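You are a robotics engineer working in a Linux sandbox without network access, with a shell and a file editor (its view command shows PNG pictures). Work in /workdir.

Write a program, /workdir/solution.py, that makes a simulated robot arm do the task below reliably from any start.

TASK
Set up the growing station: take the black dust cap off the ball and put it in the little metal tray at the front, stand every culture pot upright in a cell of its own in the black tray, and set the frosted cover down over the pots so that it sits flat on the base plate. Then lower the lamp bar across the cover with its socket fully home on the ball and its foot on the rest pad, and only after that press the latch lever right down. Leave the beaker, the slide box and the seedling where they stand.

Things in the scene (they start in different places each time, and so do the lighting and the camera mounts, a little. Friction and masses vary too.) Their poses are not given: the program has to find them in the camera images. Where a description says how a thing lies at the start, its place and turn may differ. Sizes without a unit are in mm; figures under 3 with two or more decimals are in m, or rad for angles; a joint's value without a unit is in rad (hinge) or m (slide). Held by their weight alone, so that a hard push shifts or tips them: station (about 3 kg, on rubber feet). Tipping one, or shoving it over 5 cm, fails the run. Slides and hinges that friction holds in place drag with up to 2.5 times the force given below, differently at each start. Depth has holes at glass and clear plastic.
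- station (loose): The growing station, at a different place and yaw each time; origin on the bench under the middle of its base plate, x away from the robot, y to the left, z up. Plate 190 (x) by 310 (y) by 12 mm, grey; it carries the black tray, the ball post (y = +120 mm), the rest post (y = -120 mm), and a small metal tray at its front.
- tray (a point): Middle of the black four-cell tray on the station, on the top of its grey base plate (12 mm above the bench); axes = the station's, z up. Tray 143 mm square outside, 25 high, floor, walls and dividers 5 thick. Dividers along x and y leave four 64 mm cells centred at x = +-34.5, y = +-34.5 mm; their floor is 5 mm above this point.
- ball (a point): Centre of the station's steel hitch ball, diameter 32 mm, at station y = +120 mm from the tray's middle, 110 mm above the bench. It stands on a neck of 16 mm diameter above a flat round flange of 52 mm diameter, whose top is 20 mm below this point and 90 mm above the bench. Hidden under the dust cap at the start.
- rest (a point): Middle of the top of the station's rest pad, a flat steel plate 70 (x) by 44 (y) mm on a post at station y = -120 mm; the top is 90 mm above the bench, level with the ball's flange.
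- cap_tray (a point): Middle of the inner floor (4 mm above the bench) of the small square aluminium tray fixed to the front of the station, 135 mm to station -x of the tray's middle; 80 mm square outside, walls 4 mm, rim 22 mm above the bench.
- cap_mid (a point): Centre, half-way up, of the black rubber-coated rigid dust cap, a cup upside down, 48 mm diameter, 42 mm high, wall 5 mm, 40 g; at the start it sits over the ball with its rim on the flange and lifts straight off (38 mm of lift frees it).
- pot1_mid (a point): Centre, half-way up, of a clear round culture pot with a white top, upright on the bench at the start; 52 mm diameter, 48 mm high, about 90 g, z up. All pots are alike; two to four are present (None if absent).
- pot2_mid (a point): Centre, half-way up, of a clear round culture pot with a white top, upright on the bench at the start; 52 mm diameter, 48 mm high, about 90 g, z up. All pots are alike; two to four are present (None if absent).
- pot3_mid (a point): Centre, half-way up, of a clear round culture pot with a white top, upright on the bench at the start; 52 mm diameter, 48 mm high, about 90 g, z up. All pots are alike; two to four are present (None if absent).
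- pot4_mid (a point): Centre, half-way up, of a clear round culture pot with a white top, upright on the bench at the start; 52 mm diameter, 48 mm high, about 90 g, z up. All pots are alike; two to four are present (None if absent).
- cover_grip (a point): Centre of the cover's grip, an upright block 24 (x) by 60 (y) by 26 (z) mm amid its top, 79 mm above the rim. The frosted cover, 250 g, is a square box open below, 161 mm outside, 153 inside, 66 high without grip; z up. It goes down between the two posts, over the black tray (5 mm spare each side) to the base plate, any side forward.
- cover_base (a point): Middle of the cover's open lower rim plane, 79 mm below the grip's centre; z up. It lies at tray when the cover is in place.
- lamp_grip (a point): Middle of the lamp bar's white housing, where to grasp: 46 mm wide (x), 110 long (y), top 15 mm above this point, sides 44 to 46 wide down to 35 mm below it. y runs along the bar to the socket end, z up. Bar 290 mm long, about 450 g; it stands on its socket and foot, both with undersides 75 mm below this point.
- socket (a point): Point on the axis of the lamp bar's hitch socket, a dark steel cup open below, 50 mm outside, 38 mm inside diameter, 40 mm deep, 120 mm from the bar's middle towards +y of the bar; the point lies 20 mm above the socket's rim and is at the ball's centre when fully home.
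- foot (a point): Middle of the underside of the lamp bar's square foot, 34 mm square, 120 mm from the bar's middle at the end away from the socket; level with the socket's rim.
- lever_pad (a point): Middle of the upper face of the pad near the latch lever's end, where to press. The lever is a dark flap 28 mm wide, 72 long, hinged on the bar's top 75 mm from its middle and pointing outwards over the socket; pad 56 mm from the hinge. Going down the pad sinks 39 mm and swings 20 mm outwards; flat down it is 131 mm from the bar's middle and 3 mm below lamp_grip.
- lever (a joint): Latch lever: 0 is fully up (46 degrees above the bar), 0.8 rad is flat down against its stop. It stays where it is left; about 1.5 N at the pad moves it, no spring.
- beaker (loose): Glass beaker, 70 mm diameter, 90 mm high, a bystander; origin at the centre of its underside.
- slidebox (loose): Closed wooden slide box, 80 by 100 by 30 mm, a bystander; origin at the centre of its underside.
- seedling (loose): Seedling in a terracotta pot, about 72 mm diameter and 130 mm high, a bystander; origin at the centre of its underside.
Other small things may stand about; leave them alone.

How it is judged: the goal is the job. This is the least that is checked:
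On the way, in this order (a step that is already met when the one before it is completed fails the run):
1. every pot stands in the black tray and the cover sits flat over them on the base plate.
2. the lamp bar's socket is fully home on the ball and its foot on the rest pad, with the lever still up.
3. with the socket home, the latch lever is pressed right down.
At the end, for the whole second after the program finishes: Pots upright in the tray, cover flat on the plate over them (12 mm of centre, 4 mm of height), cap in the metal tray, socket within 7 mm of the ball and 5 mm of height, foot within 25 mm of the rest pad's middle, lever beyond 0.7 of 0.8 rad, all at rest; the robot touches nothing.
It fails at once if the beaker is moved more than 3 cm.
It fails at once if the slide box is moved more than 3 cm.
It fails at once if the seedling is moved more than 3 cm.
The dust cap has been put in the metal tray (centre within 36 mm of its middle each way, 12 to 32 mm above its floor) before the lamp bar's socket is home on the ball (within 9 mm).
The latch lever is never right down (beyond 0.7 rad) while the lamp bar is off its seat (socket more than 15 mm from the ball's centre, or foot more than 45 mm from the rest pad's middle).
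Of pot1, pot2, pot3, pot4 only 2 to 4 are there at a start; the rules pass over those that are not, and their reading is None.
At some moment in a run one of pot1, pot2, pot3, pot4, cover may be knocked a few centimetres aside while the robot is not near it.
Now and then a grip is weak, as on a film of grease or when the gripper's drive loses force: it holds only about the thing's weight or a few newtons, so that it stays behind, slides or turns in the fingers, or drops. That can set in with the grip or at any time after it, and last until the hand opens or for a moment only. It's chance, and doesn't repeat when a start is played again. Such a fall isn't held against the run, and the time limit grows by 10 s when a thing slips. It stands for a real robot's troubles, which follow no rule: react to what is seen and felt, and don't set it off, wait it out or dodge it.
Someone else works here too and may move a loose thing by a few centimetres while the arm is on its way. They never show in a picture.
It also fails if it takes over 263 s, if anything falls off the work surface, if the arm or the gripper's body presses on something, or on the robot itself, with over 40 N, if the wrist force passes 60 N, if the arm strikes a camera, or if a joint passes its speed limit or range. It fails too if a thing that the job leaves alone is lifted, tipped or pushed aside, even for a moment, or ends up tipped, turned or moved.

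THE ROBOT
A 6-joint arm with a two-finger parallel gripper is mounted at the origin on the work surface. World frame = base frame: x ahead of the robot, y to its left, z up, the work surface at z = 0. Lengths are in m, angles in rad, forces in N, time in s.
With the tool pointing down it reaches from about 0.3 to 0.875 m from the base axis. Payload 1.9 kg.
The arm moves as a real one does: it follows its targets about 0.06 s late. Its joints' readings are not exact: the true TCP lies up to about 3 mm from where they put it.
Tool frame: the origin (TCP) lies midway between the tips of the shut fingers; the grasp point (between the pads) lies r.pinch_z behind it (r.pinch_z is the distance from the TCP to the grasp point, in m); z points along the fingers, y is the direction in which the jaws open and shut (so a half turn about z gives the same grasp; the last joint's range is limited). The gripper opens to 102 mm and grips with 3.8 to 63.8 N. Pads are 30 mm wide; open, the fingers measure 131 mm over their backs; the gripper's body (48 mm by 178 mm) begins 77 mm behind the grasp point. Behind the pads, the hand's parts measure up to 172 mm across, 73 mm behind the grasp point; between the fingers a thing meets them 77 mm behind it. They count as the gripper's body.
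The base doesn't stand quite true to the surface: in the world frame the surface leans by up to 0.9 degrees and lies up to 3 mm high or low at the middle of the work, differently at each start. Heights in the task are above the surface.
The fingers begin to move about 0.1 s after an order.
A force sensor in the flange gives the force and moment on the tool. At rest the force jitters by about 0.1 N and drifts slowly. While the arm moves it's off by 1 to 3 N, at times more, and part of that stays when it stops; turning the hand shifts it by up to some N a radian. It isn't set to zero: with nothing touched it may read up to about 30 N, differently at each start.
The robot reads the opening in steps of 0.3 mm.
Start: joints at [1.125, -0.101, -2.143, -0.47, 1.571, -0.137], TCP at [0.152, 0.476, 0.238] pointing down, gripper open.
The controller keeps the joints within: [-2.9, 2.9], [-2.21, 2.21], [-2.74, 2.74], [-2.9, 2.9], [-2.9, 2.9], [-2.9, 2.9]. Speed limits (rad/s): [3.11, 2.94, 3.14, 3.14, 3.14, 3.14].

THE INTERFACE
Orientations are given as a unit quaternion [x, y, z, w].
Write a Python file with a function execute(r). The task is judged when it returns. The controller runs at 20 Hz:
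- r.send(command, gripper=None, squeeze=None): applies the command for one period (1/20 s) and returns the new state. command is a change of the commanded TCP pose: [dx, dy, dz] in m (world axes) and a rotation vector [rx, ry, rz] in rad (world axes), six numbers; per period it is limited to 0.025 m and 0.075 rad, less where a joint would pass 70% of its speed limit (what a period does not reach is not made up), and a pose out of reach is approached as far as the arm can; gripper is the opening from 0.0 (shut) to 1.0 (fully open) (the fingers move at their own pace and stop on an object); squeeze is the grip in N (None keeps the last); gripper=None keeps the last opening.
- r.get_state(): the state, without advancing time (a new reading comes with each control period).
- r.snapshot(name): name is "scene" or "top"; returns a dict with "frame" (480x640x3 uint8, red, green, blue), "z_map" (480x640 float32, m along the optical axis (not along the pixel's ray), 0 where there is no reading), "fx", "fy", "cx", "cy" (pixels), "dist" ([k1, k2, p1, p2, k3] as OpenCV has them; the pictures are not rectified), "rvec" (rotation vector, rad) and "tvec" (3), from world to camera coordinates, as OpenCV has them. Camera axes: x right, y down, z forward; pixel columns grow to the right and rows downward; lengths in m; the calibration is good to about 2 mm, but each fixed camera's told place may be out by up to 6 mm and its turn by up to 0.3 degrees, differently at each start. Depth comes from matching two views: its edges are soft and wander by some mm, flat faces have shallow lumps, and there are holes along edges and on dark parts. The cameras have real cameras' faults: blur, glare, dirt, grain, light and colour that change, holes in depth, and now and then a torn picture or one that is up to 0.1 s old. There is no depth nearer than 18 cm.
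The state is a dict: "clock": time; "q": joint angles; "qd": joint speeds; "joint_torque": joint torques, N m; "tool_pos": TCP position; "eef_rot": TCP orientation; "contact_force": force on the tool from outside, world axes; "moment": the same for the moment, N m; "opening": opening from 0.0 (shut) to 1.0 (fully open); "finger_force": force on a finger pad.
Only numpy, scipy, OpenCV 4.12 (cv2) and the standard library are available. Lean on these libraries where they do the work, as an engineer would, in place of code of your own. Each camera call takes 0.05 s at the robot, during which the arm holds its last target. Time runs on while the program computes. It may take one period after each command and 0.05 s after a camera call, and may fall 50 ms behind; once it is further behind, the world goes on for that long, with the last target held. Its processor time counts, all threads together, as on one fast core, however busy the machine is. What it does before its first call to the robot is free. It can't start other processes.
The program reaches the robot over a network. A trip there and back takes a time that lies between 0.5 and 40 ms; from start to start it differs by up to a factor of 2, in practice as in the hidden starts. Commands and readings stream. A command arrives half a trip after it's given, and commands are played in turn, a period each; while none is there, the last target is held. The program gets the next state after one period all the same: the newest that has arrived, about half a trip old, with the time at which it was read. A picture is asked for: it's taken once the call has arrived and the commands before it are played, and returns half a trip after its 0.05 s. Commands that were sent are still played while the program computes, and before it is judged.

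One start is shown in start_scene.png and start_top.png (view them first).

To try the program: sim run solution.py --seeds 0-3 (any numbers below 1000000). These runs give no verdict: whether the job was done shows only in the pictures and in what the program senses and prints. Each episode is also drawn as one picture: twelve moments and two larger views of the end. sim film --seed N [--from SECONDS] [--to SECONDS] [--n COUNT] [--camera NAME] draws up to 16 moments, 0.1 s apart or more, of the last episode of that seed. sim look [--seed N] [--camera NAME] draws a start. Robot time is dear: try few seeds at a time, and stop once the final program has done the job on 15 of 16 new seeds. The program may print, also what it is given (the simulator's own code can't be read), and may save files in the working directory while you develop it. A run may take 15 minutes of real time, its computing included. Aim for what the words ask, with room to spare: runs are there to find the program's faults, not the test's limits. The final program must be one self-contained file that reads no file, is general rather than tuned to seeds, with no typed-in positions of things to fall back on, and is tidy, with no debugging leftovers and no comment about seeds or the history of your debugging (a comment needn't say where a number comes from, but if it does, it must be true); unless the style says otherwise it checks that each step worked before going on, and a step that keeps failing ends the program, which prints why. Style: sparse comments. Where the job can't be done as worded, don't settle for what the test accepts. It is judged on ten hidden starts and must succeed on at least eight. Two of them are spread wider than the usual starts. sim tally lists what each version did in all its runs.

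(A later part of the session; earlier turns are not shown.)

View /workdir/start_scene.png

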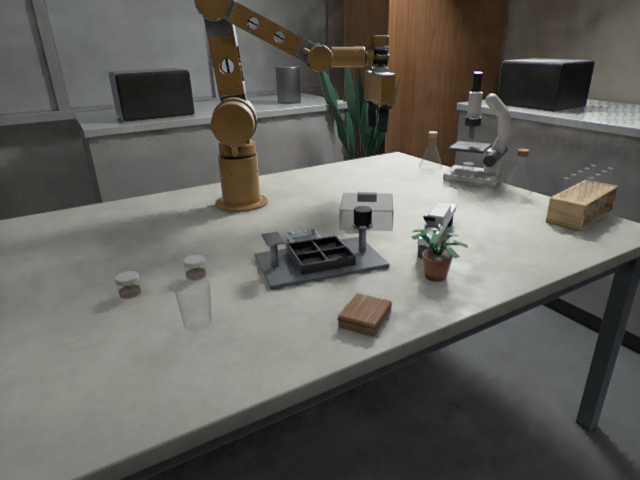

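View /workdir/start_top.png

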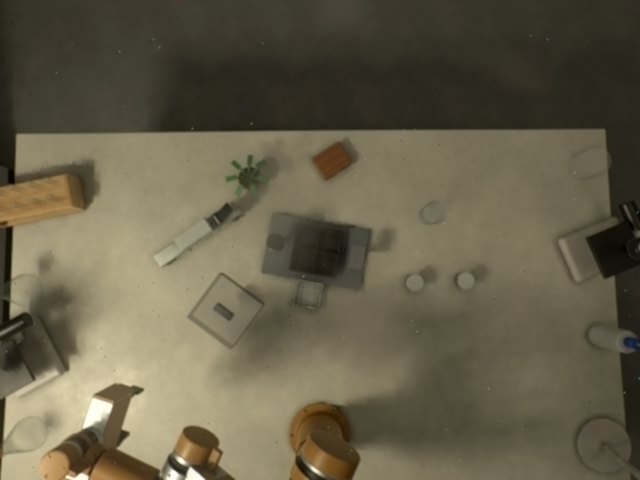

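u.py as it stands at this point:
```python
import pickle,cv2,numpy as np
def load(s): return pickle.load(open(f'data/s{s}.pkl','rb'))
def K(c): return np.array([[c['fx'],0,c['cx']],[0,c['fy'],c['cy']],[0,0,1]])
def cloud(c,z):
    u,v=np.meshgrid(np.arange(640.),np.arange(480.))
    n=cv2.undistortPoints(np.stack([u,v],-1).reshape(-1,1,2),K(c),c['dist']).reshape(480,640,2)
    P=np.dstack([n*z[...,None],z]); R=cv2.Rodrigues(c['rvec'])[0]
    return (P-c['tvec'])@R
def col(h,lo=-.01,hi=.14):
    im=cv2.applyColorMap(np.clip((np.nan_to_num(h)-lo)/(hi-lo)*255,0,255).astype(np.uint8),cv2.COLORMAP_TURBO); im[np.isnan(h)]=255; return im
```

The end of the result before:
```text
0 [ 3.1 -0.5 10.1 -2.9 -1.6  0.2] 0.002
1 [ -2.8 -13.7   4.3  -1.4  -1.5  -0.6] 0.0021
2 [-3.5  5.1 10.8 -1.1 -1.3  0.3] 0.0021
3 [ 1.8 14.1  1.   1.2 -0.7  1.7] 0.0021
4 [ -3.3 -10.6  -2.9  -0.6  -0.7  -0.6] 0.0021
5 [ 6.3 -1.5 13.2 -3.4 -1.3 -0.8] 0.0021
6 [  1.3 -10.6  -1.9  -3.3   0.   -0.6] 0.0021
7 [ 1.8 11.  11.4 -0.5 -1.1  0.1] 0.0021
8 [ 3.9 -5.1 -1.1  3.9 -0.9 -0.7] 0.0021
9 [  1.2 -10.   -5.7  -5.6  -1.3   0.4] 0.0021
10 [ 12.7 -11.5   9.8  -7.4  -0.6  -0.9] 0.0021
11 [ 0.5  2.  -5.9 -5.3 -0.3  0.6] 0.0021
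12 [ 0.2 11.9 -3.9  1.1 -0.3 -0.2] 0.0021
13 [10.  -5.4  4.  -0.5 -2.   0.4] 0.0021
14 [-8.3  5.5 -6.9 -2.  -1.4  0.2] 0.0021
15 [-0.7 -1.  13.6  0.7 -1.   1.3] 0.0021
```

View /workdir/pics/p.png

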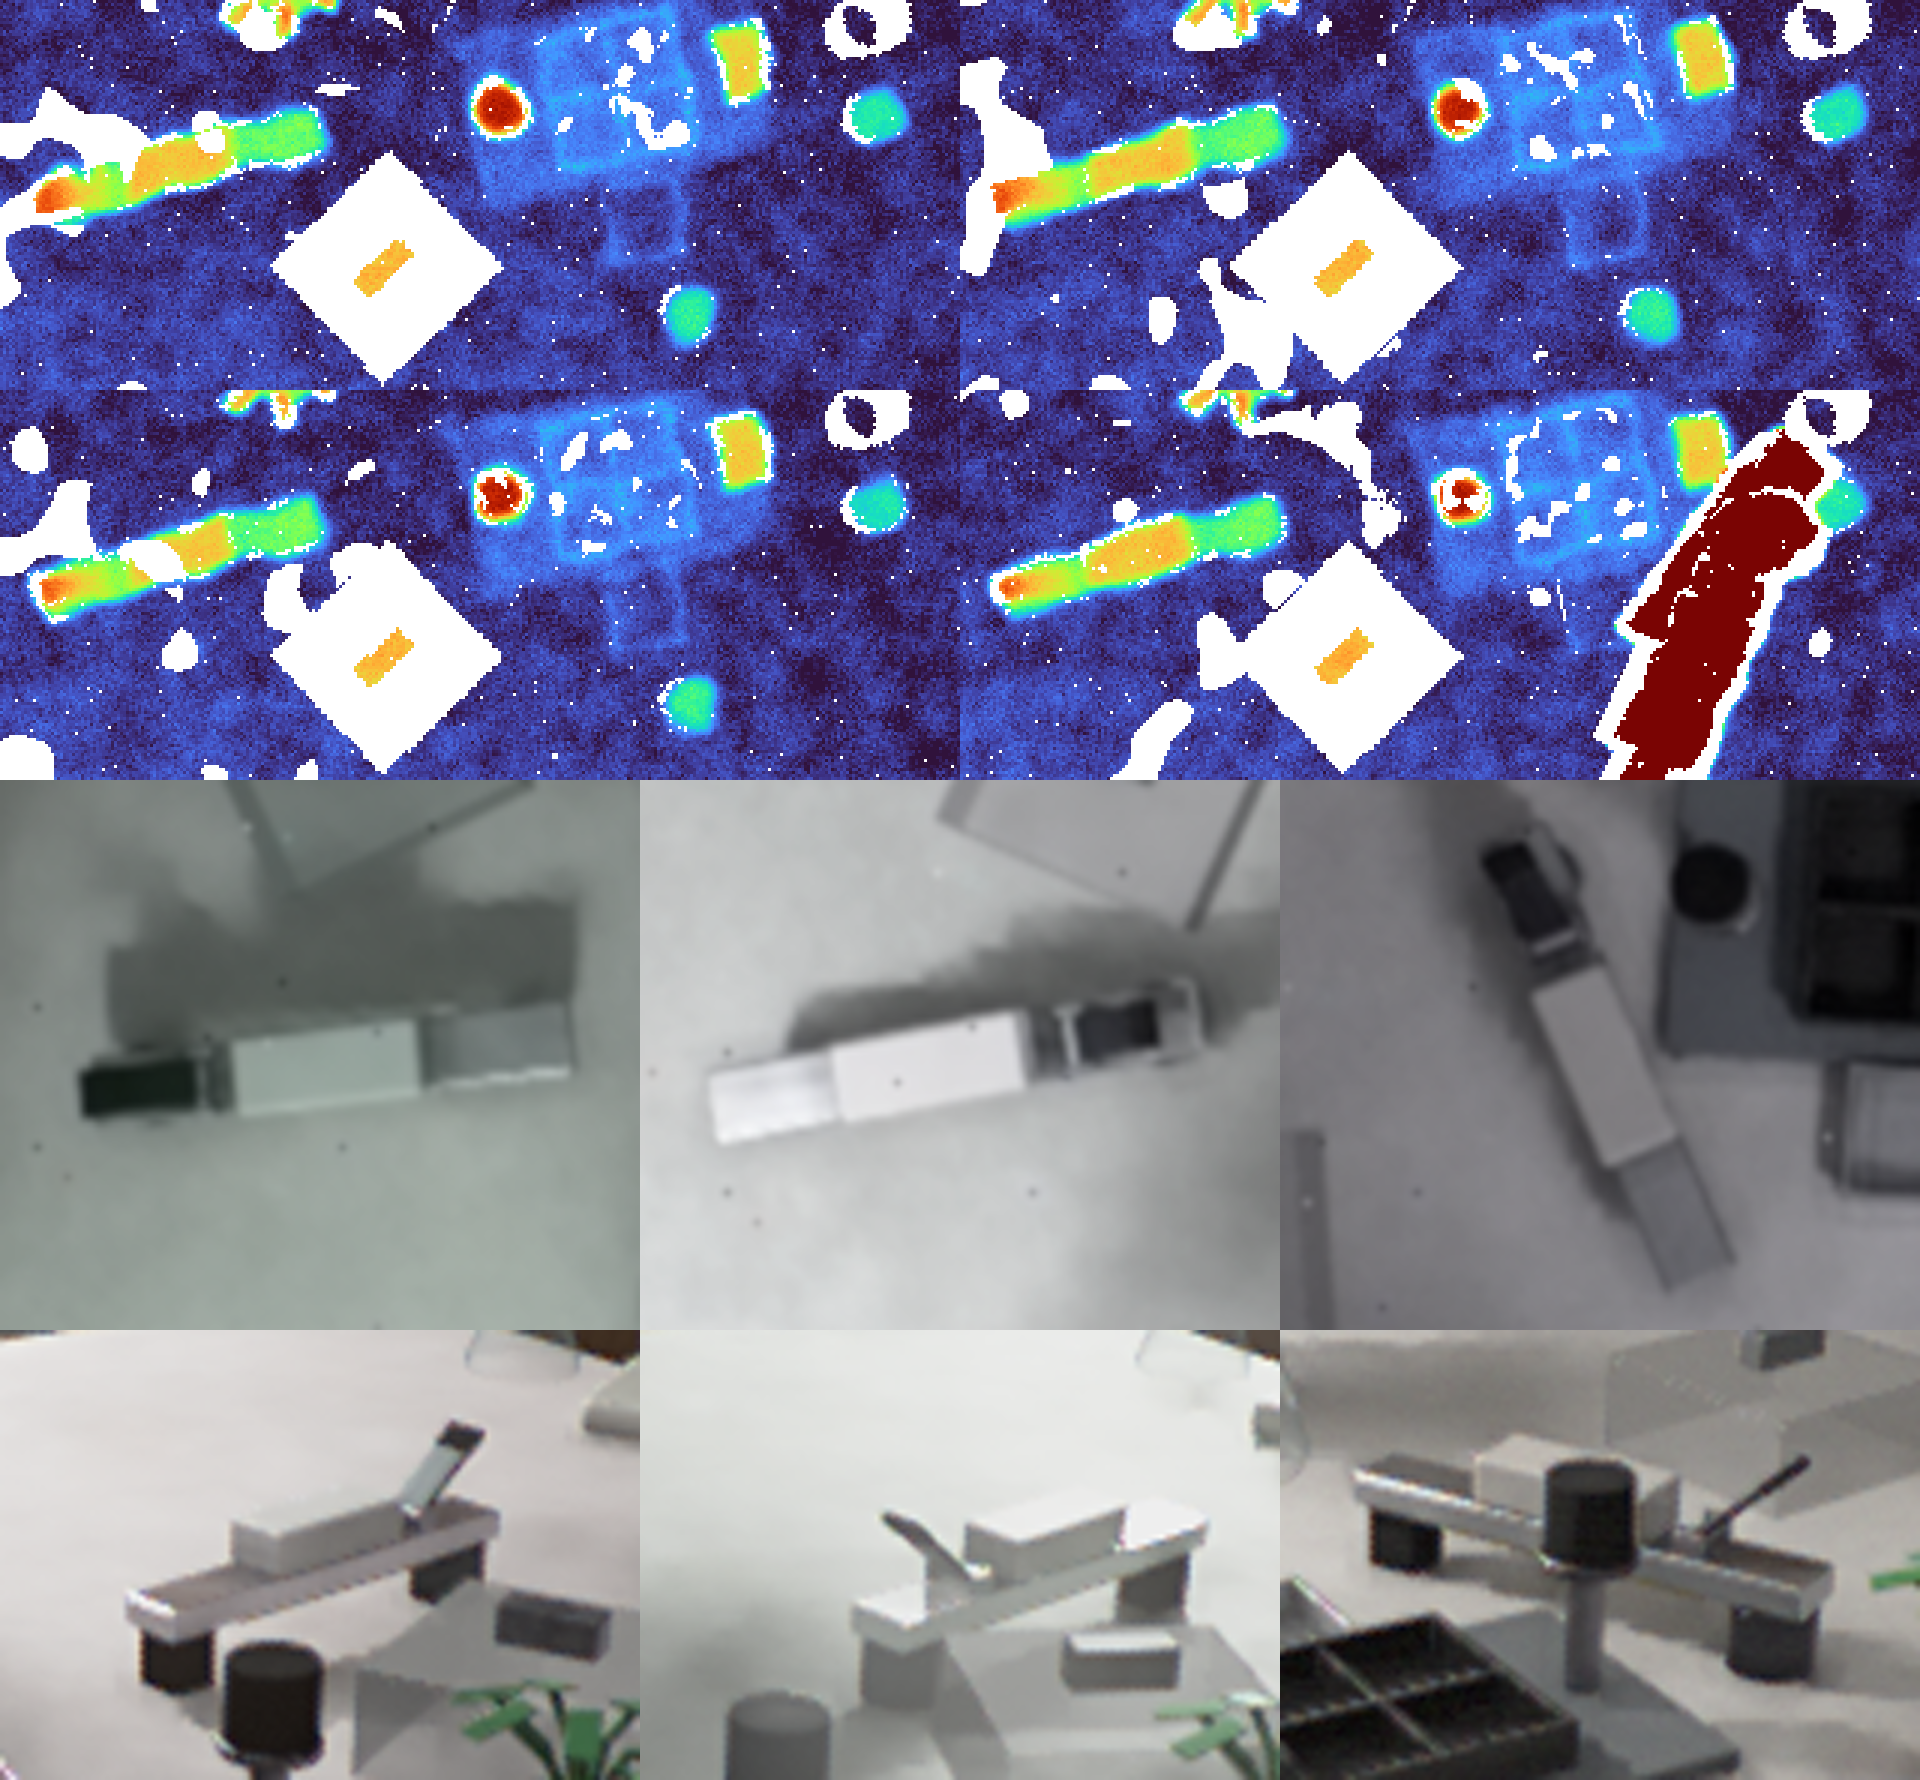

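```bash
cd /workdir; df -h . | tail -1; cat > a_vision.py <<'E'
"""Sets up the growing station: dust cap, pots, cover, lamp bar, latch lever.

Lengths are in mm, in a frame levelled to the bench. A pose is (x, y, yaw).
"""
from collections import namedtuple

import cv2
import numpy as np
from scipy.spatial.transform import Rotation

cv2.setNumThreads(1)

# Dimensions of the things.
PLATE_Z, CELL_Z, TRAY_Z, SEAT_Z = 12, 17, 37, 90
BALL, REST, CAP_TRAY, CAP_TRAY_Z = (0, 120), (0, -120), (-135, 0), 4
CELLS = [(34.5, 34.5), (34.5, -34.5), (-34.5, 34.5), (-34.5, -34.5)]
POT_D, POT_H = 52, 48
CAP_D, CAP_H = 48, 42
COVER_W, COVER_H, COVER_TOP = 161, 66, 92
BEAM_TOP, BAR_TOP = 57, 90

# Map of the part of the bench that the arm works on.
GRID, ORIGIN, SHAPE = 3.0, np.array([60.0, -780.0]), (300, 520)
HOLE, HIDDEN = -1000.0, 1000.0
ARM_Z = 235


def wrap(a, period=2 * np.pi):
    return (a + period / 2) % period - period / 2


def turn(pts, a):
    c, s = np.cos(a), np.sin(a)
    return np.asarray(pts, float) @ np.array([[c, s], [-s, c]])


def place(pose, pts):
    return turn(pts, pose[2]) + pose[:2]


def local(pose, pts):
    return turn(np.asarray(pts)[..., :2] - pose[:2], -pose[2])


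def dist(a, b):
    return float(np.hypot(a[0] - b[0], a[1] - b[1]))


def lattice(xs, ys):
    return np.stack(np.meshgrid(xs, ys), -1).reshape(-1, 2).astype(float)


def patch(w, l, step, centre=(0, 0)):
    xs, ys = (np.linspace(-s / 2, s / 2, int(np.ceil(s / step)) + 1) for s in (w, l))
    return lattice(xs, ys) + centre


def circle(radius, n, centre=(0, 0)):
    a = np.arange(n) * 2 * np.pi / n
    normals = np.c_[np.cos(a), np.sin(a)]
    return normals * radius + centre, normals


def outline(w, l, step, centre=(0, 0)):
    pts, normals = [], []
    for axis, (depth, span) in enumerate(((w, l), (l, w))):
        for s in np.linspace(5 - span / 2, span / 2 - 5, max(2, int(span / step))):
            for side in (-1, 1):
                pts.append(np.roll((side * depth / 2, s), axis))
                normals.append(np.roll((side, 0.0), axis))
    return np.array(pts) + centre, np.array(normals)


def cell_of(xy):
    ij = np.rint((np.asarray(xy) - ORIGIN) / GRID).astype(int)
    return np.clip(ij[..., 0], 0, SHAPE[0] - 1), np.clip(ij[..., 1], 0, SHAPE[1] - 1)


def disc(radius):
    return cv2.getStructuringElement(cv2.MORPH_ELLIPSE, (2 * radius + 1,) * 2)


def grow(mask, radius):
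    return cv2.dilate(mask.astype(np.uint8), disc(radius)) > 0


# A probe asks that the height seen towards pts, at level z, lies within lo..hi.
Probe = namedtuple("Probe", "pts z lo hi")
# An edge is the outline of an upright prism; sign is that of the cue's step outwards, 0 if unknown.
Edge = namedtuple("Edge", "shape bottom top cue sign")
Model = namedtuple("Model", "probes edges yaws")
Fit = namedtuple("Fit", "pose score")


def top_at(pts, z, tol=9):
    return Probe(np.reshape(pts, (-1, 2)), z, z - tol, z + tol)


def over(pts, z, lo):
    return Probe(np.reshape(pts, (-1, 2)), z, lo, HIDDEN / 2)


def under(pts, z, hi):
    return Probe(np.reshape(pts, (-1, 2)), z, -np.inf, hi)


def glass(pts, z):
    return Probe(pts, z, -np.inf, HOLE / 2)


def round_model(d, h):
    rim = circle(d / 2, 32)
    return Model([top_at((0, 0), h), top_at(np.r_[circle(9, 6)[0], circle(d / 2 - 10, 10)[0]], h),
                  under(circle(d / 2 + 7, 16)[0], h, h - 13)],
                 [Edge(rim, h, h, "height", -1), Edge(rim, h, h, "grey", 0)], np.zeros(1))


POT = round_model(POT_D, POT_H)
CAP = round_model(CAP_D, CAP_H)
STATION = Model(
    [top_at((0, 0), 30, 16), top_at(outline(174, 294, 25)[0], PLATE_Z, 7),
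     under(outline(208, 328, 25)[0], 0, 6), over(patch(50, 24, 12, REST), SEAT_Z, 75),
     over(circle(6, 8, BALL)[0], 126, 80)],
    [Edge(outline(190, 310, 8), 0, PLATE_Z, "grey", 0),
     Edge(outline(143, 143, 8), PLATE_Z, TRAY_Z, "grey", 1),
     Edge(outline(70, 44, 8, REST), SEAT_Z, SEAT_Z, "height", -1)],
    np.radians(np.arange(-75, 76, 3)))
COVER = Model(
    [top_at((0, 0), COVER_TOP, 14), top_at(patch(10, 46, 10), COVER_TOP, 14),
     glass(np.r_[outline(150, 150, 12)[0], outline(60, 90, 20)[0]], COVER_H),
     Probe(outline(190, 190, 20)[0], COVER_H / 2, HOLE / 2, HIDDEN / 2)],
    [Edge(outline(COVER_W, COVER_W, 5), 0, COVER_H, "holes", -1)],
    np.radians(np.arange(-90, 90, 4)))
BAR = Model(
    [top_at((0, 0), BAR_TOP), top_at(patch(24, 90, 15), BAR_TOP),
     top_at(patch(24, 64, 12, (0, -102)), BEAM_TOP, 11), over(patch(12, 64, 12, (0, 102)), 75, 48),
     under(outline(68, 314, 20)[0], BEAM_TOP, 40)],
    [Edge(outline(46, 110, 4), BAR_TOP, BAR_TOP, "grey", 0),
     Edge(outline(44, 290, 5), BEAM_TOP, BEAM_TOP, "grey", 0),
     Edge(outline(44, 290, 5), BEAM_TOP, BEAM_TOP, "height", -1)],
    np.radians(np.arange(-180, 180, 3)))


class Camera:
    """A fixed camera, levelled to the bench by its first pictures."""

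    def __init__(self, name, shots):
        s = shots[0]
        self.name = name
        self.K = np.array([[s["fx"], 0, s["cx"]], [0, s["fy"], s["cy"]], [0, 0, 1]])
        rows, cols = s["z_map"].shape
        self.maps = cv2.initUndistortRectifyMap(self.K, np.asarray(s["dist"]), None, self.K,
                                                (cols, rows), cv2.CV_32FC1)
        u, v = np.meshgrid(np.arange(cols), np.arange(rows))
        rays = np.dstack([u, v, np.ones_like(u)]) @ np.linalg.inv(self.K).T
        R = cv2.Rodrigues(np.asarray(s["rvec"], float))[0]
        centre = -R.T @ np.ravel(s["tvec"]) * 1000

        depth, holes = self.fuse(shots)
        pts = (centre + (rays @ R) * depth[..., None])[holes < 0.5][::5]
        pts = pts[(abs(pts[:, 0] - 500) < 350) & (abs(pts[:, 1]) < 600) & (abs(pts[:, 2]) < 50)]
        A = np.c_[pts[:, 0] - 500, pts[:, 1], np.ones(len(pts))]
        plane = np.array([0, 0, np.median(pts[:, 2])])
        for tol in (15, 10, 7, 5, 5):
            keep = abs(A @ plane - pts[:, 2]) < tol
            plane = np.linalg.lstsq(A[keep], pts[keep, 2], rcond=None)[0]
        self.tilt = Rotation.from_rotvec([plane[1], -plane[0], 0])
        middle = np.array([500.0, 0, 0])
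        self.centre = self.tilt.inv().apply(centre - middle - (0, 0, plane[2])) + middle
        R = R @ self.tilt.as_matrix()
        self.rays = (rays @ R).astype(np.float32)
        self.P = self.K @ np.c_[R, -R @ self.centre]

    def rectify(self, image):
        return cv2.remap(image, *self.maps, cv2.INTER_LINEAR, borderMode=cv2.BORDER_REPLICATE)

    def fuse(self, shots):
        """Mean depth, and the share of the pictures without a reading."""
        total = self.rectify(sum(s["z_map"] for s in shots))
        count = self.rectify(sum((s["z_map"] > 0).astype(np.float32) for s in shots))
        return 1000 * total / np.maximum(count, 1e-3), 1 - count / len(shots)

    def project(self, pts):
        p = pts @ self.P[:, :3].T + self.P[:, 3]
        return p[..., :2] / p[..., 2:], p[..., 2]

    def sample(self, image, pts):
        uv = self.project(pts)[0].astype(np.float32)
        return cv2.remap(image, uv, None, cv2.INTER_LINEAR, borderMode=cv2.BORDER_REPLICATE)


class View:
    """Several pictures of one camera fused, and the search for things in them."""

    def __init__(self, camera, shots, arm_z=ARM_Z):
        self.camera = camera
        self.depth, missing = camera.fuse(shots)
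        self.solid = missing < 0.9
        self.height = np.where(self.solid, camera.centre[2] + camera.rays[..., 2] * self.depth, 0)
        self.height = self.height.astype(np.float32)
        tall = cv2.morphologyEx((self.height > arm_z).astype(np.uint8), cv2.MORPH_OPEN, disc(1))
        self.arm = grow(tall, 6)
        self.coded = np.where(self.arm, HIDDEN, np.where(self.solid, self.height, HOLE)).astype(np.float32)
        greys = np.sort([cv2.cvtColor(s["frame"], cv2.COLOR_RGB2GRAY) for s in shots], axis=0)
        grey = camera.rectify(greys[1:-1].mean(0, dtype=np.float32))
        self.colour = camera.rectify(shots[-1]["frame"])
        # Each cue comes with the slope per mm below which an edge counts for little.
        self.cues = {"grey": (grey, 0.008 * float(np.median(grey[self.solid & (abs(self.height) < 8)]))),
                     "height": (self.height, 1.5),
                     "holes": (np.clip(4 * missing - 3, 0, 1), 0.05)}

    def layer(self, z, image=None):
        """The image resampled onto the map as if everything lay at height z."""
        to_bench = np.array([[0, GRID, ORIGIN[0]], [GRID, 0, ORIGIN[1]], [0, 0, z], [0, 0, 1]])
        return cv2.warpPerspective(self.coded if image is None else image, self.camera.P @ to_bench, SHAPE[::-1],
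                                   flags=cv2.INTER_NEAREST | cv2.WARP_INVERSE_MAP, borderValue=HIDDEN)

    def candidates(self, model, base=0.0, near=None, reach=60, swing=0.3):
        """Poses and the share of their visible probes that hold, best first."""
        tests = []
        for p in model.probes:
            seen = self.layer(base + p.z) - base
            visible = seen < HIDDEN / 2
            tests.append(((visible & (seen >= p.lo) & (seen <= p.hi)).ravel(), visible.ravel()))
        if near is None:
            seeds, yaws = np.flatnonzero(tests[0][0]), model.yaws
        else:
            i, j = cell_of(patch(2 * reach, 2 * reach, GRID, near[:2]))
            seeds, yaws = np.unique(i * SHAPE[1] + j), near[2] + model.yaws[abs(model.yaws) <= swing]
        hits, counts = np.zeros((2, len(yaws), len(seeds)))
        for p, (good, visible) in zip(model.probes, tests):
            for k, yaw in enumerate(yaws):
                index = (np.rint(turn(p.pts, yaw) / GRID).astype(int) @ (SHAPE[1], 1))[:, None] + seeds
                hits[k] += good.take(index, mode="clip").sum(0)
                counts[k] += visible.take(index, mode="clip").sum(0)
        total = sum(len(p.pts) for p in model.probes)
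        score = ((hits + 0.02 * counts) / np.maximum(1.02 * counts, 0.35 * total)).ravel()
        xy = np.c_[seeds // SHAPE[1], seeds % SHAPE[1]] * GRID + ORIGIN
        poses = np.c_[np.tile(xy, (len(yaws), 1)), np.repeat(yaws, len(seeds))]
        order = np.argsort(-score)[:3000]
        return poses[order], score[order]

    def find_all(self, model, least, limit=6, base=0.0, **where):
        poses, score = self.candidates(model, base, **where)
        found = []
        while len(score) and score[0] >= least and len(found) < limit:
            apart = np.hypot(*(poses[:, :2] - poses[0, :2]).T)
            peak = (apart < 12) & (abs(poses[:, 2] - poses[0, 2]) < 0.15) & (score >= score[0] - 0.02)
            pose = poses[peak].mean(0)
            found.append(Fit(self.refine(model, self.refine(model, pose, base, 6), base, 1.5), score[0]))
            poses, score = poses[apart > 40], score[apart > 40]
        return found

    def find(self, model, least, base=0.0, **where):
        found = self.find_all(model, least, 1, base, **where)
        return found[0].pose if found else None

    def refine(self, model, pose, base, reach):
        """Shifts the pose until the model's outlines lie on edges in the pictures."""
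        step = 0.25
        t = np.arange(-44, 45) * step
        strengths, slopes = [], []
        for edge in model.edges:
            pts, normals = place(pose, edge.shape[0]), turn(edge.shape[1], pose[2])
            facing = ((self.camera.centre[:2] - pts) * normals).sum(1) > 0
            line = np.empty((len(pts), len(t), 3))
            line[..., :2] = pts[:, None] + normals[:, None] * t[:, None]
            line[..., 2] = base + np.where(facing, edge.bottom, edge.top)[:, None]
            image, floor = self.cues[edge.cue]
            slope = cv2.GaussianBlur(np.gradient(self.camera.sample(image, line), step, axis=1), (0, 1), 5)
            slope = np.maximum(slope * edge.sign, 0) if edge.sign else abs(slope)
            clear = self.camera.sample(self.coded, line).max(1) < HIDDEN / 2
            strengths.append((slope / (slope.max(1, keepdims=True) + floor))[clear])
            arm = pts - pose[:2]
            slopes.append(np.c_[normals, arm[:, 0] * normals[:, 1] - arm[:, 1] * normals[:, 0]][clear])
        strengths, slopes = np.vstack(strengths), np.vstack(slopes)
        if len(slopes) < 12:
            return pose
        span = np.linspace(-reach, reach, 13)
        spins = span / abs(slopes[:, 2]).max() if len(model.yaws) > 1 else [0.0]
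        shifts = np.stack(np.meshgrid(span, span, spins), -1).reshape(-1, 3)
        index = np.clip(np.rint(shifts @ slopes.T / step).astype(int) + len(t) // 2, 0, len(t) - 1)
        return pose + shifts[strengths[np.arange(len(slopes)), index].sum(1).argmax()]

    def height_at(self, xy, z):
        """Median height seen towards the points at level z; NaN without a reading."""
        seen = self.layer(z)[cell_of(np.reshape(xy, (-1, 2)))]
        seen = seen[abs(seen) < HIDDEN / 2]
        return float(np.median(seen)) if len(seen) else np.nan
E
cat > t.py <<'E'
from a_vision import *
from u import load
import time
np.set_printoptions(precision=1,suppress=True,linewidth=200)
def only(m,idx): return m._replace(edges=[m.edges[i] for i in idx])
def f(p): return np.array([p[0],p[1],np.degrees(p[2])])
for s in range(16):
    d=load(s)['top'];t=time.process_time();c=Camera('top',d);v=View(c,d[:5]);T=[time.process_time()-t]
    print('seed',s)
    for n,m in(('st',STATION),('cov',COVER),('bar',BAR),('pot',POT)):
        t=time.process_time();F=v.find_all(m,.6,6 if n=='pot' else 2);T.append(time.process_time()-t)
        for k,x in enumerate(F):
            if x.score<.85: print('   ',n,'weak',f(x.pose),round(x.score,2));continue
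            e=[]
            for i in range(len(m.edges)):
                p=v.refine(only(m,[i]),x.pose,0,3); e.append(f(np.r_[local(x.pose,p),p[2]-x.pose[2]]))
            print('  ',n,f(x.pose),round(x.score,2),*e, [round(v.height_at(place(x.pose,patch(16,20,4,(0,y))),z)) for y,z in((-110,57),(0,90),(110,100))] if n=='bar' else '')
    print('  T',np.array(T)*1e3)
E
python3 t.py
```

```text
/dev/vda        252G  2.5G   79G   4% /
seed 0
   st [605.  -73.  -12.1] 0.91 [-1.  -0.2 -0.2] [1.  2.3 0.9] [-2.7 -1.6  0.4] 
    st weak [548.5 -71.1  14.5] 0.6
   cov [568.4 340.9 -36.7] 1.0 [0. 0. 0.] 
   bar [ 416.   233.8 -119.3] 0.98 [ 1.9 -1.3  0. ] [-0.5  0.9  0. ] [-1.   2.9 -0.2] [61, 91, 94]
    bar weak [ 384.   251.8 -119.5] 0.8
   pot [ 435.2 -288.     0. ] 1.0 [1.  0.5 0. ] [-0.5 -0.5  0. ] 
   pot [ 502.2 -369.6    0. ] 1.0 [0.5 1.  0. ] [ 0. -1.  0.] 
   pot [ 416. -147.    0.] 1.0 [0.  0.5 0. ] [ 0.  -0.5  0. ] 
   pot [ 423.1 -472.3    0. ] 1.0 [0.5 0.5 0. ] [-1. -1.  0.] 
    pot weak [60.5 22.2  0. ] 0.64
  T [ 76.  226.5 143.  332.5  35.1]
seed 1
   st [ 634.4 -104.1   10.4] 0.9 [-0.1  2.1 -0.2] [ 0.1 -2.1 -0.4] [ 2.7  1.  -1.3] 
    st weak [625.9 -57.   10.4] 0.6
   cov [460.2 132.3  43.1] 1.0 [0. 0. 0.] 
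   bar [565.9 336.5  15.3] 0.99 [ 0.3 -2.7  0. ] [0.3 3.  0.2] [-1.3  0.9 -0.4] [60, 90, 100]
    bar weak [575.5 297.8  14.1] 0.77
   pot [ 405.9 -168.6    0. ] 1.0 [ 1. -1.  0.] [-1.5  0.   0. ] 
   pot [ 602.7 -363.1    0. ] 1.0 [0.  0.5 0. ] [ 0.  -0.5  0. ] 
    pot weak [585.5 262.5   0. ] 0.64
  T [257.2 185.8 141.9 311.   30.6]
seed 2
   st [ 591.2 -173.    -9.7] 0.91 [-0.6  0.4  0.2] [ 1.1 -0.3  0.4] [-2.9 -1.   0.4] 
    st weak [ 628.5 -183.5  -29.2] 0.61
   cov [410.2 317.2 -69. ] 1.0 [0. 0. 0.] 
   bar [ 619.3  252.  -158.7] 1.0 [ 2.1 -1.4  0. ] [-2.1  3.   1.2] [-1.2  3.7  0. ] [59, 89, 101]
    bar weak [ 606.5  286.5 -158.6] 0.77
   pot [ 522.5 -457.7    0. ] 1.0 [0.5 1.5 0. ] [-0.5 -0.5  0. ] 
   pot [ 399.8 -312.8    0. ] 1.0 [1.  0.5 0. ] [-0.5 -0.5  0. ] 
   pot [ 434.9 -509.     0. ] 1.0 [0.5 0.5 0. ] [0. 0. 0.] 
    pot weak [573.2 370.5   0. ] 0.64
    pot weak [ 76.5 -23.2   0. ] 0.61
  T [175.4 244.5 159.9 350.   46.9]
seed 3
   st [594.   50.5   1.9] 0.93 [-1.  0.  0.] [ 1.  -0.  -0.9] [-2.9  2.1  0. ] 
    st weak [587.8 280.    1.2] 0.63
   cov [512.  481.2 -16. ] 0.99 [0. 0. 0.] 
    cov weak [503.  449.  -16.1] 0.74
   bar [ 498.8  337.8 -110.7] 0.98 [ 1.9 -0.9  0. ] [-2.5  2.3  0. ] [-1.5  2.6  1.2] [57, 88, 94]
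    bar weak [546.8 320.2  68.9] 0.75
   pot [ 410.  -445.2    0. ] 1.0 [0.5 1.5 0. ] [-0.5 -1.5  0. ] 
   pot [ 567.9 -261.2    0. ] 1.0 [0.  0.5 0. ] [0. 0. 0.] 
    pot weak [388.5 379.8   0. ] 0.79
    pot weak [58.5  7.5  0. ] 0.61
  T [219.6 209.1 173.  322.7  33.1]
seed 4
   st [674.8 -22.5  -9.9] 0.9 [0.  0.  0.2] [1.  0.2 0. ] [-1.9 -0.8  0.2] 
    st weak [618.  -20.2  16.4] 0.6
   cov [637.5 331.2 -62.9] 1.0 [0. 0. 0.] 
   bar [427.8 329.    7.4] 0.99 [-0.7 -1.4  0.6] [-0.8  1.6  0.2] [1.2 1.4 0. ] [58, 90, 102]
    bar weak [433.  289.    7.5] 0.79
   pot [ 345.2 -303.9    0. ] 1.0 [1. 1. 0.] [-1. -1.  0.] 
   pot [ 623.5 -346.     0. ] 1.0 [0.5 0.  0. ] [-0.5 -0.5  0. ] 
   pot [ 535.2 -314.2    0. ] 1.0 [1.  0.5 0. ] [-1.  -0.5  0. ] 
    pot weak [443.5 205.5   0. ] 0.64
  T [175.4 248.6 122.7 303.9  32.6]
seed 5
   st [ 640.8 -123.5   -5.4] 0.9 [-0.   0.5  0.4] [ 1.6 -0.9  0.4] [-3.   0.2  0.8] 
    st weak [ 602.4 -124.1   14.5] 0.6
   cov [458.  553.6  72.3] 0.98 [0. 0. 0.] 
   bar [527.3 262.2 172.7] 1.0 [ 0.8 -1.9  0.6] [-0.4  3.   1.2] [-0.8  2.4  0. ] [60, 88, 100]
    bar weak [532.5 303.6 173. ] 0.77
   pot [ 434.5 -252.2    0. ] 1.0 [1.5 0.5 0. ] [-1.5 -1.   0. ] 
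   pot [ 435.9 -404.1    0. ] 1.0 [0.  0.5 0. ] [-1.  -1.5  0. ] 
    pot weak [ 74.8 -14.8   0. ] 0.61
  T [176.2 251.3 123.8 335.8  32.5]
seed 6
   st [623.  -17.3  -3.2] 0.88 [-0.5 -0.   0. ] [1.4 1.1 0. ] [ 0.5 -0.5 -0.6] 
    st weak [562.5 -30.   25.1] 0.61
   cov [398.5 425.    5.6] 1.0 [0. 0. 0.] 
   bar [526.6 166.4 -65.5] 0.99 [ 0.7 -0.9  0. ] [-2.4 -0.5 -1.2] [-0.6  3.6  0. ] [60, 92, 91]
    bar weak [485.3 148.4 -65.3] 0.77
   pot [ 356.8 -357.9    0. ] 1.0 [1.5 2.  0. ] [-0.5 -1.   0. ] 
   pot [ 429.6 -439.8    0. ] 1.0 [2.5 1.  0. ] [ 3. -3.  0.] 
   pot [ 448.7 -251.1    0. ] 1.0 [1.  0.5 0. ] [-0.5 -0.5  0. ] 
   pot [ 495.7 -330.2    0. ] 1.0 [0.5 0.5 0. ] [-1.  -1.5  0. ] 
  T [184.1 228.9 156.9 360.5  45.7]
seed 7
   st [689.  -47.8  -6.5] 0.93 [-0.4 -0.6  0.4] [2.4 1.3 0.4] [-0.6  0.4 -0.4] 
    st weak [777.5 164.2 -36.1] 0.62
   cov [469.3 178.9 -57.1] 1.0 [0. 0. 0.] 
   bar [ 554.   333.4 -128.8] 1.0 [ 2.3 -2.   0.6] [-3.4  1.1  1.2] [-0.1  2.5  1.2] [60, 88, 95]
    bar weak [ 518.5  362.  -128.6] 0.76
   pot [ 582.8 -361.     0. ] 1.0 [0.  0.5 0. ] [-0.5 -1.   0. ] 
   pot [ 405.1 -329.6    0. ] 1.0 [0. 1. 0.] [ 0.  -1.5  0. ] 
   pot [ 470.8 -411.5    0. ] 1.0 [0.5 1.5 0. ] [-1. -1.  0.] 
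  T [206.2 216.7 155.  337.2  30.5]
seed 8
   st [639.6 -68.1   6.2] 0.88 [-1.   0.1  0. ] [2.  0.3 0. ] [-0.2 -2.  -1.3] 
    st weak [601.  -79.   24.1] 0.62
   cov [366.5 417.   80.8] 1.0 [0. 0. 0.] 
   bar [527.5 259.5 165.7] 1.0 [ 0.1 -0.5  0. ] [ 1.1 -0.2 -0.2] [-1.1  2.3 -0.4] [58, 90, 98]
    bar weak [536.7 294.3 165.6] 0.77
   pot [ 471.8 -366.4    0. ] 1.0 [0.5 1.  0. ] [-1.  -1.5  0. ] 
   pot [ 292.2 -318.9    0. ] 1.0 [1.5 1.  0. ] [-2.5 -1.5  0. ] 
   pot [ 621.5 -301.8    0. ] 1.0 [1.  0.5 0. ] [ 0.  -0.5  0. ] 
   pot [ 353.9 -394.6    0. ] 1.0 [1. 1. 0.] [-0.5 -2.   0. ] 
    pot weak [556.5 378.    0. ] 0.73
    pot weak [62.5  7.8  0. ] 0.64
  T [183.  208.8 142.8 358.   59.9]
seed 9
   st [648.  -31.1   6.2] 0.92 [-0.6 -0.4  0. ] [ 1.  -0.1 -0.4] [ 2.2  1.8 -1.3] 
    st weak [599.5 -47.8  32.7] 0.6
   cov [504.5 455.2 -82. ] 1.0 [0. 0. 0.] 
   bar [461.3 294.1 -85.7] 1.0 [-0.  -0.5  1.1] [ 3.1  1.8 -1.2] [0.2 3.  0. ] [61, 89, 93]
    bar weak [430.5 289.2 -87.3] 0.79
   pot [ 549.6 -436.5    0. ] 1.0 [1.  1.5 0. ] [ 0.  -1.5  0. ] 
   pot [ 447.2 -255.5    0. ] 1.0 [0.5 0.  0. ] [-0.5  0.   0. ] 
   pot [ 419.4 -455.1    0. ] 1.0 [1.  0.5 0. ] [-1.  -0.5  0. ] 
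   pot [ 339.9 -340.5    0. ] 1.0 [1.5 0.5 0. ] [-1.  -0.5  0. ] 
    pot weak [61.5 26.2  0. ] 0.61
  T [177.5 191.3 162.3 349.5  47. ]
seed 10
   st [591.1 -62.5  -7.9] 0.93 [-0.4 -0.6  0. ] [1.5 0.2 0. ] [-2.5  0.1  0.6] 
   cov [529.8 253.8 -88.2] 1.0 [0. 0. 0.] 
   bar [415.5 399.2 144. ] 0.99 [ 0.9 -1.2  0. ] [-1.3  0.9 -0.2] [ 1.7  1.9 -1. ] [60, 90, 95]
    bar weak [444.8 438.2 144.2] 0.76
   pot [ 362.2 -238.2    0. ] 1.0 [0.5 0.5 0. ] [-0.5 -0.5  0. ] 
   pot [ 590.8 -339.2    0. ] 1.0 [0.5 1.  0. ] [-0.5 -0.5  0. ] 
   pot [ 340.6 -416.9    0. ] 1.0 [0.5 1.  0. ] [-1.  -1.5  0. ] 
    pot weak [ 69.8 -11.2   0. ] 0.64
    pot weak [487.5 499.5   0. ] 0.64
    pot weak [346.2 296.2   0. ] 0.61
  T [180.5 156.  159.9 352.4  49.1]
seed 11
   st [665.7 -68.5 -11. ] 0.91 [-0.5 -0.1  0.2] [ 2.1 -0.1  0. ] [-3.1  0.4  0.4] 
    st weak [610.5 -67.8  15.1] 0.63
   cov [440.2 295.8 -60.1] 1.0 [0. 0. 0.] 
   bar [ 523.   461.  -128.5] 0.99 [ 4.2 -0.5 -3.4] [0.4 3.5 0.4] [-0.3  3.6 -0.4] [59, 89, 87]
    bar weak [ 491.6  486.2 -128.7] 0.77
   pot [ 417.2 -365.4    0. ] 1.0 [0.5 0.5 0. ] [-0.5 -1.5  0. ] 
   pot [ 474.8 -279.     0. ] 1.0 [1.  0.5 0. ] [-1.  -0.5  0. ] 
  T [153.4 166.5 145.5 329.   17.8]
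seed 12
   st [ 690.4 -120.9   -8.7] 0.89 [ 0.   0.  -0.2] [ 0.1 -0.5  1.7] [-0.6  0.4  1.3] 
   cov [641.4 259.6 -23.4] 1.0 [0. 0. 0.] 
   bar [ 457.2  357.  -168.9] 1.0 [ 0.4 -0.6  0. ] [0.1 3.  0.6] [-0.9  3.2 -0.6] [62, 90, 95]
    bar weak [ 450.4  392.1 -169. ] 0.77
   pot [ 521.4 -395.6    0. ] 1.0 [0.  0.5 0. ] [-0.5 -0.5  0. ] 
   pot [ 438.8 -295.6    0. ] 1.0 [1.  0.5 0. ] [ 0.  -0.5  0. ] 
    pot weak [59.2 17.   0. ] 0.61
  T [197.2 151.3 144.1 358.3  35.3]
seed 13
   st [672.6  13.6  -5.3] 0.9 [0.  0.  0.2] [ 1.  -0.4 -0.4] [ 0.9  1.1 -1.3] 
    st weak [618.9   7.1  22.1] 0.6
   cov [477.9 275.  -13.3] 1.0 [0. 0. 0.] 
   bar [478.8 425.5 -91.2] 0.96 [ 0.6 -3.   1.1] [ 3.   1.6 -1.2] [0.4 2.5 0.2] [60, 92, 97]
    bar weak [434.  424.5 -92.9] 0.73
   pot [ 444.6 -186.7    0. ] 1.0 [1. 0. 0.] [-0.5  0.   0. ] 
   pot [ 419.6 -379.8    0. ] 1.0 [0.  1.5 0. ] [-0.5 -2.   0. ] 
   pot [ 442.1 -506.5    0. ] 1.0 [-0.5  0.5  0. ] [ 0.5 -0.5  0. ] 
   pot [ 533.2 -356.     0. ] 1.0 [0.5 0.5 0. ] [-0.5 -1.5  0. ] 
    pot weak [62.8 23.3  0. ] 0.61
    pot weak [811.5 287.5   0. ] 0.61
  T [203.2 191.2 154.  353.4  49.5]
seed 14
   st [ 583.5 -163.8    8.4] 0.93 [-0.8  1.1 -0.4] [ 0.8 -1.1  0. ] [ 2.  -0.3 -0.2] 
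    st weak [ 530.5 -176.8   35.9] 0.6
   cov [551. 179.   2.] 1.0 [0. 0. 0.] 
   bar [397.5 379.2 120.1] 0.99 [ 1.5 -1.4  1.7] [-3.1  0.6  0.6] [-1.3  0.8  0.2] [59, 91, 99]
    bar weak [435.2 400.3 120.5] 0.76
   pot [ 431.8 -500.1    0. ] 1.0 [1.5 0.  0. ] [-1.5 -1.5  0. ] 
   pot [ 484.6 -434.9    0. ] 1.0 [1. 1. 0.] [-0.5 -1.5  0. ] 
   pot [ 451.3 -319.2    0. ] 1.0 [-1.  0.  0.] [0. 0. 0.] 
   pot [ 304.5 -312.     0. ] 1.0 [1.  0.5 0. ] [-1.5 -1.   0. ] 
    pot weak [482.9 431.2   0. ] 0.64
    pot weak [767.2 748.5   0. ] 0.61
  T [177.9 187.8 154.4 347.5  48.5]
seed 15
   st [683.  -89.  -10.4] 0.92 [0.  0.  0.2] [ 2.7 -1.   0.4] [-1.7  0.7  0. ] 
   cov [527.1 156.2  52.1] 1.0 [0. 0. 0.] 
   bar [ 544.8  334.8 -107.3] 1.0 [ 0.1 -2.1  2.3] [-3.8  2.   1.2] [0.  1.6 1.2] [59, 89, 97]
    bar weak [ 505.   344.  -105.6] 0.76
   pot [ 490.1 -238.2    0. ] 1.0 [0.  0.5 0. ] [-0.5  0.   0. ] 
   pot [ 479.4 -425.8    0. ] 1.0 [0.5 1.  0. ] [ 0. -1.  0.] 
    pot weak [73.5 28.8  0. ] 0.64
  T [184.2 151.9 141.9 307.7  31.7]
```

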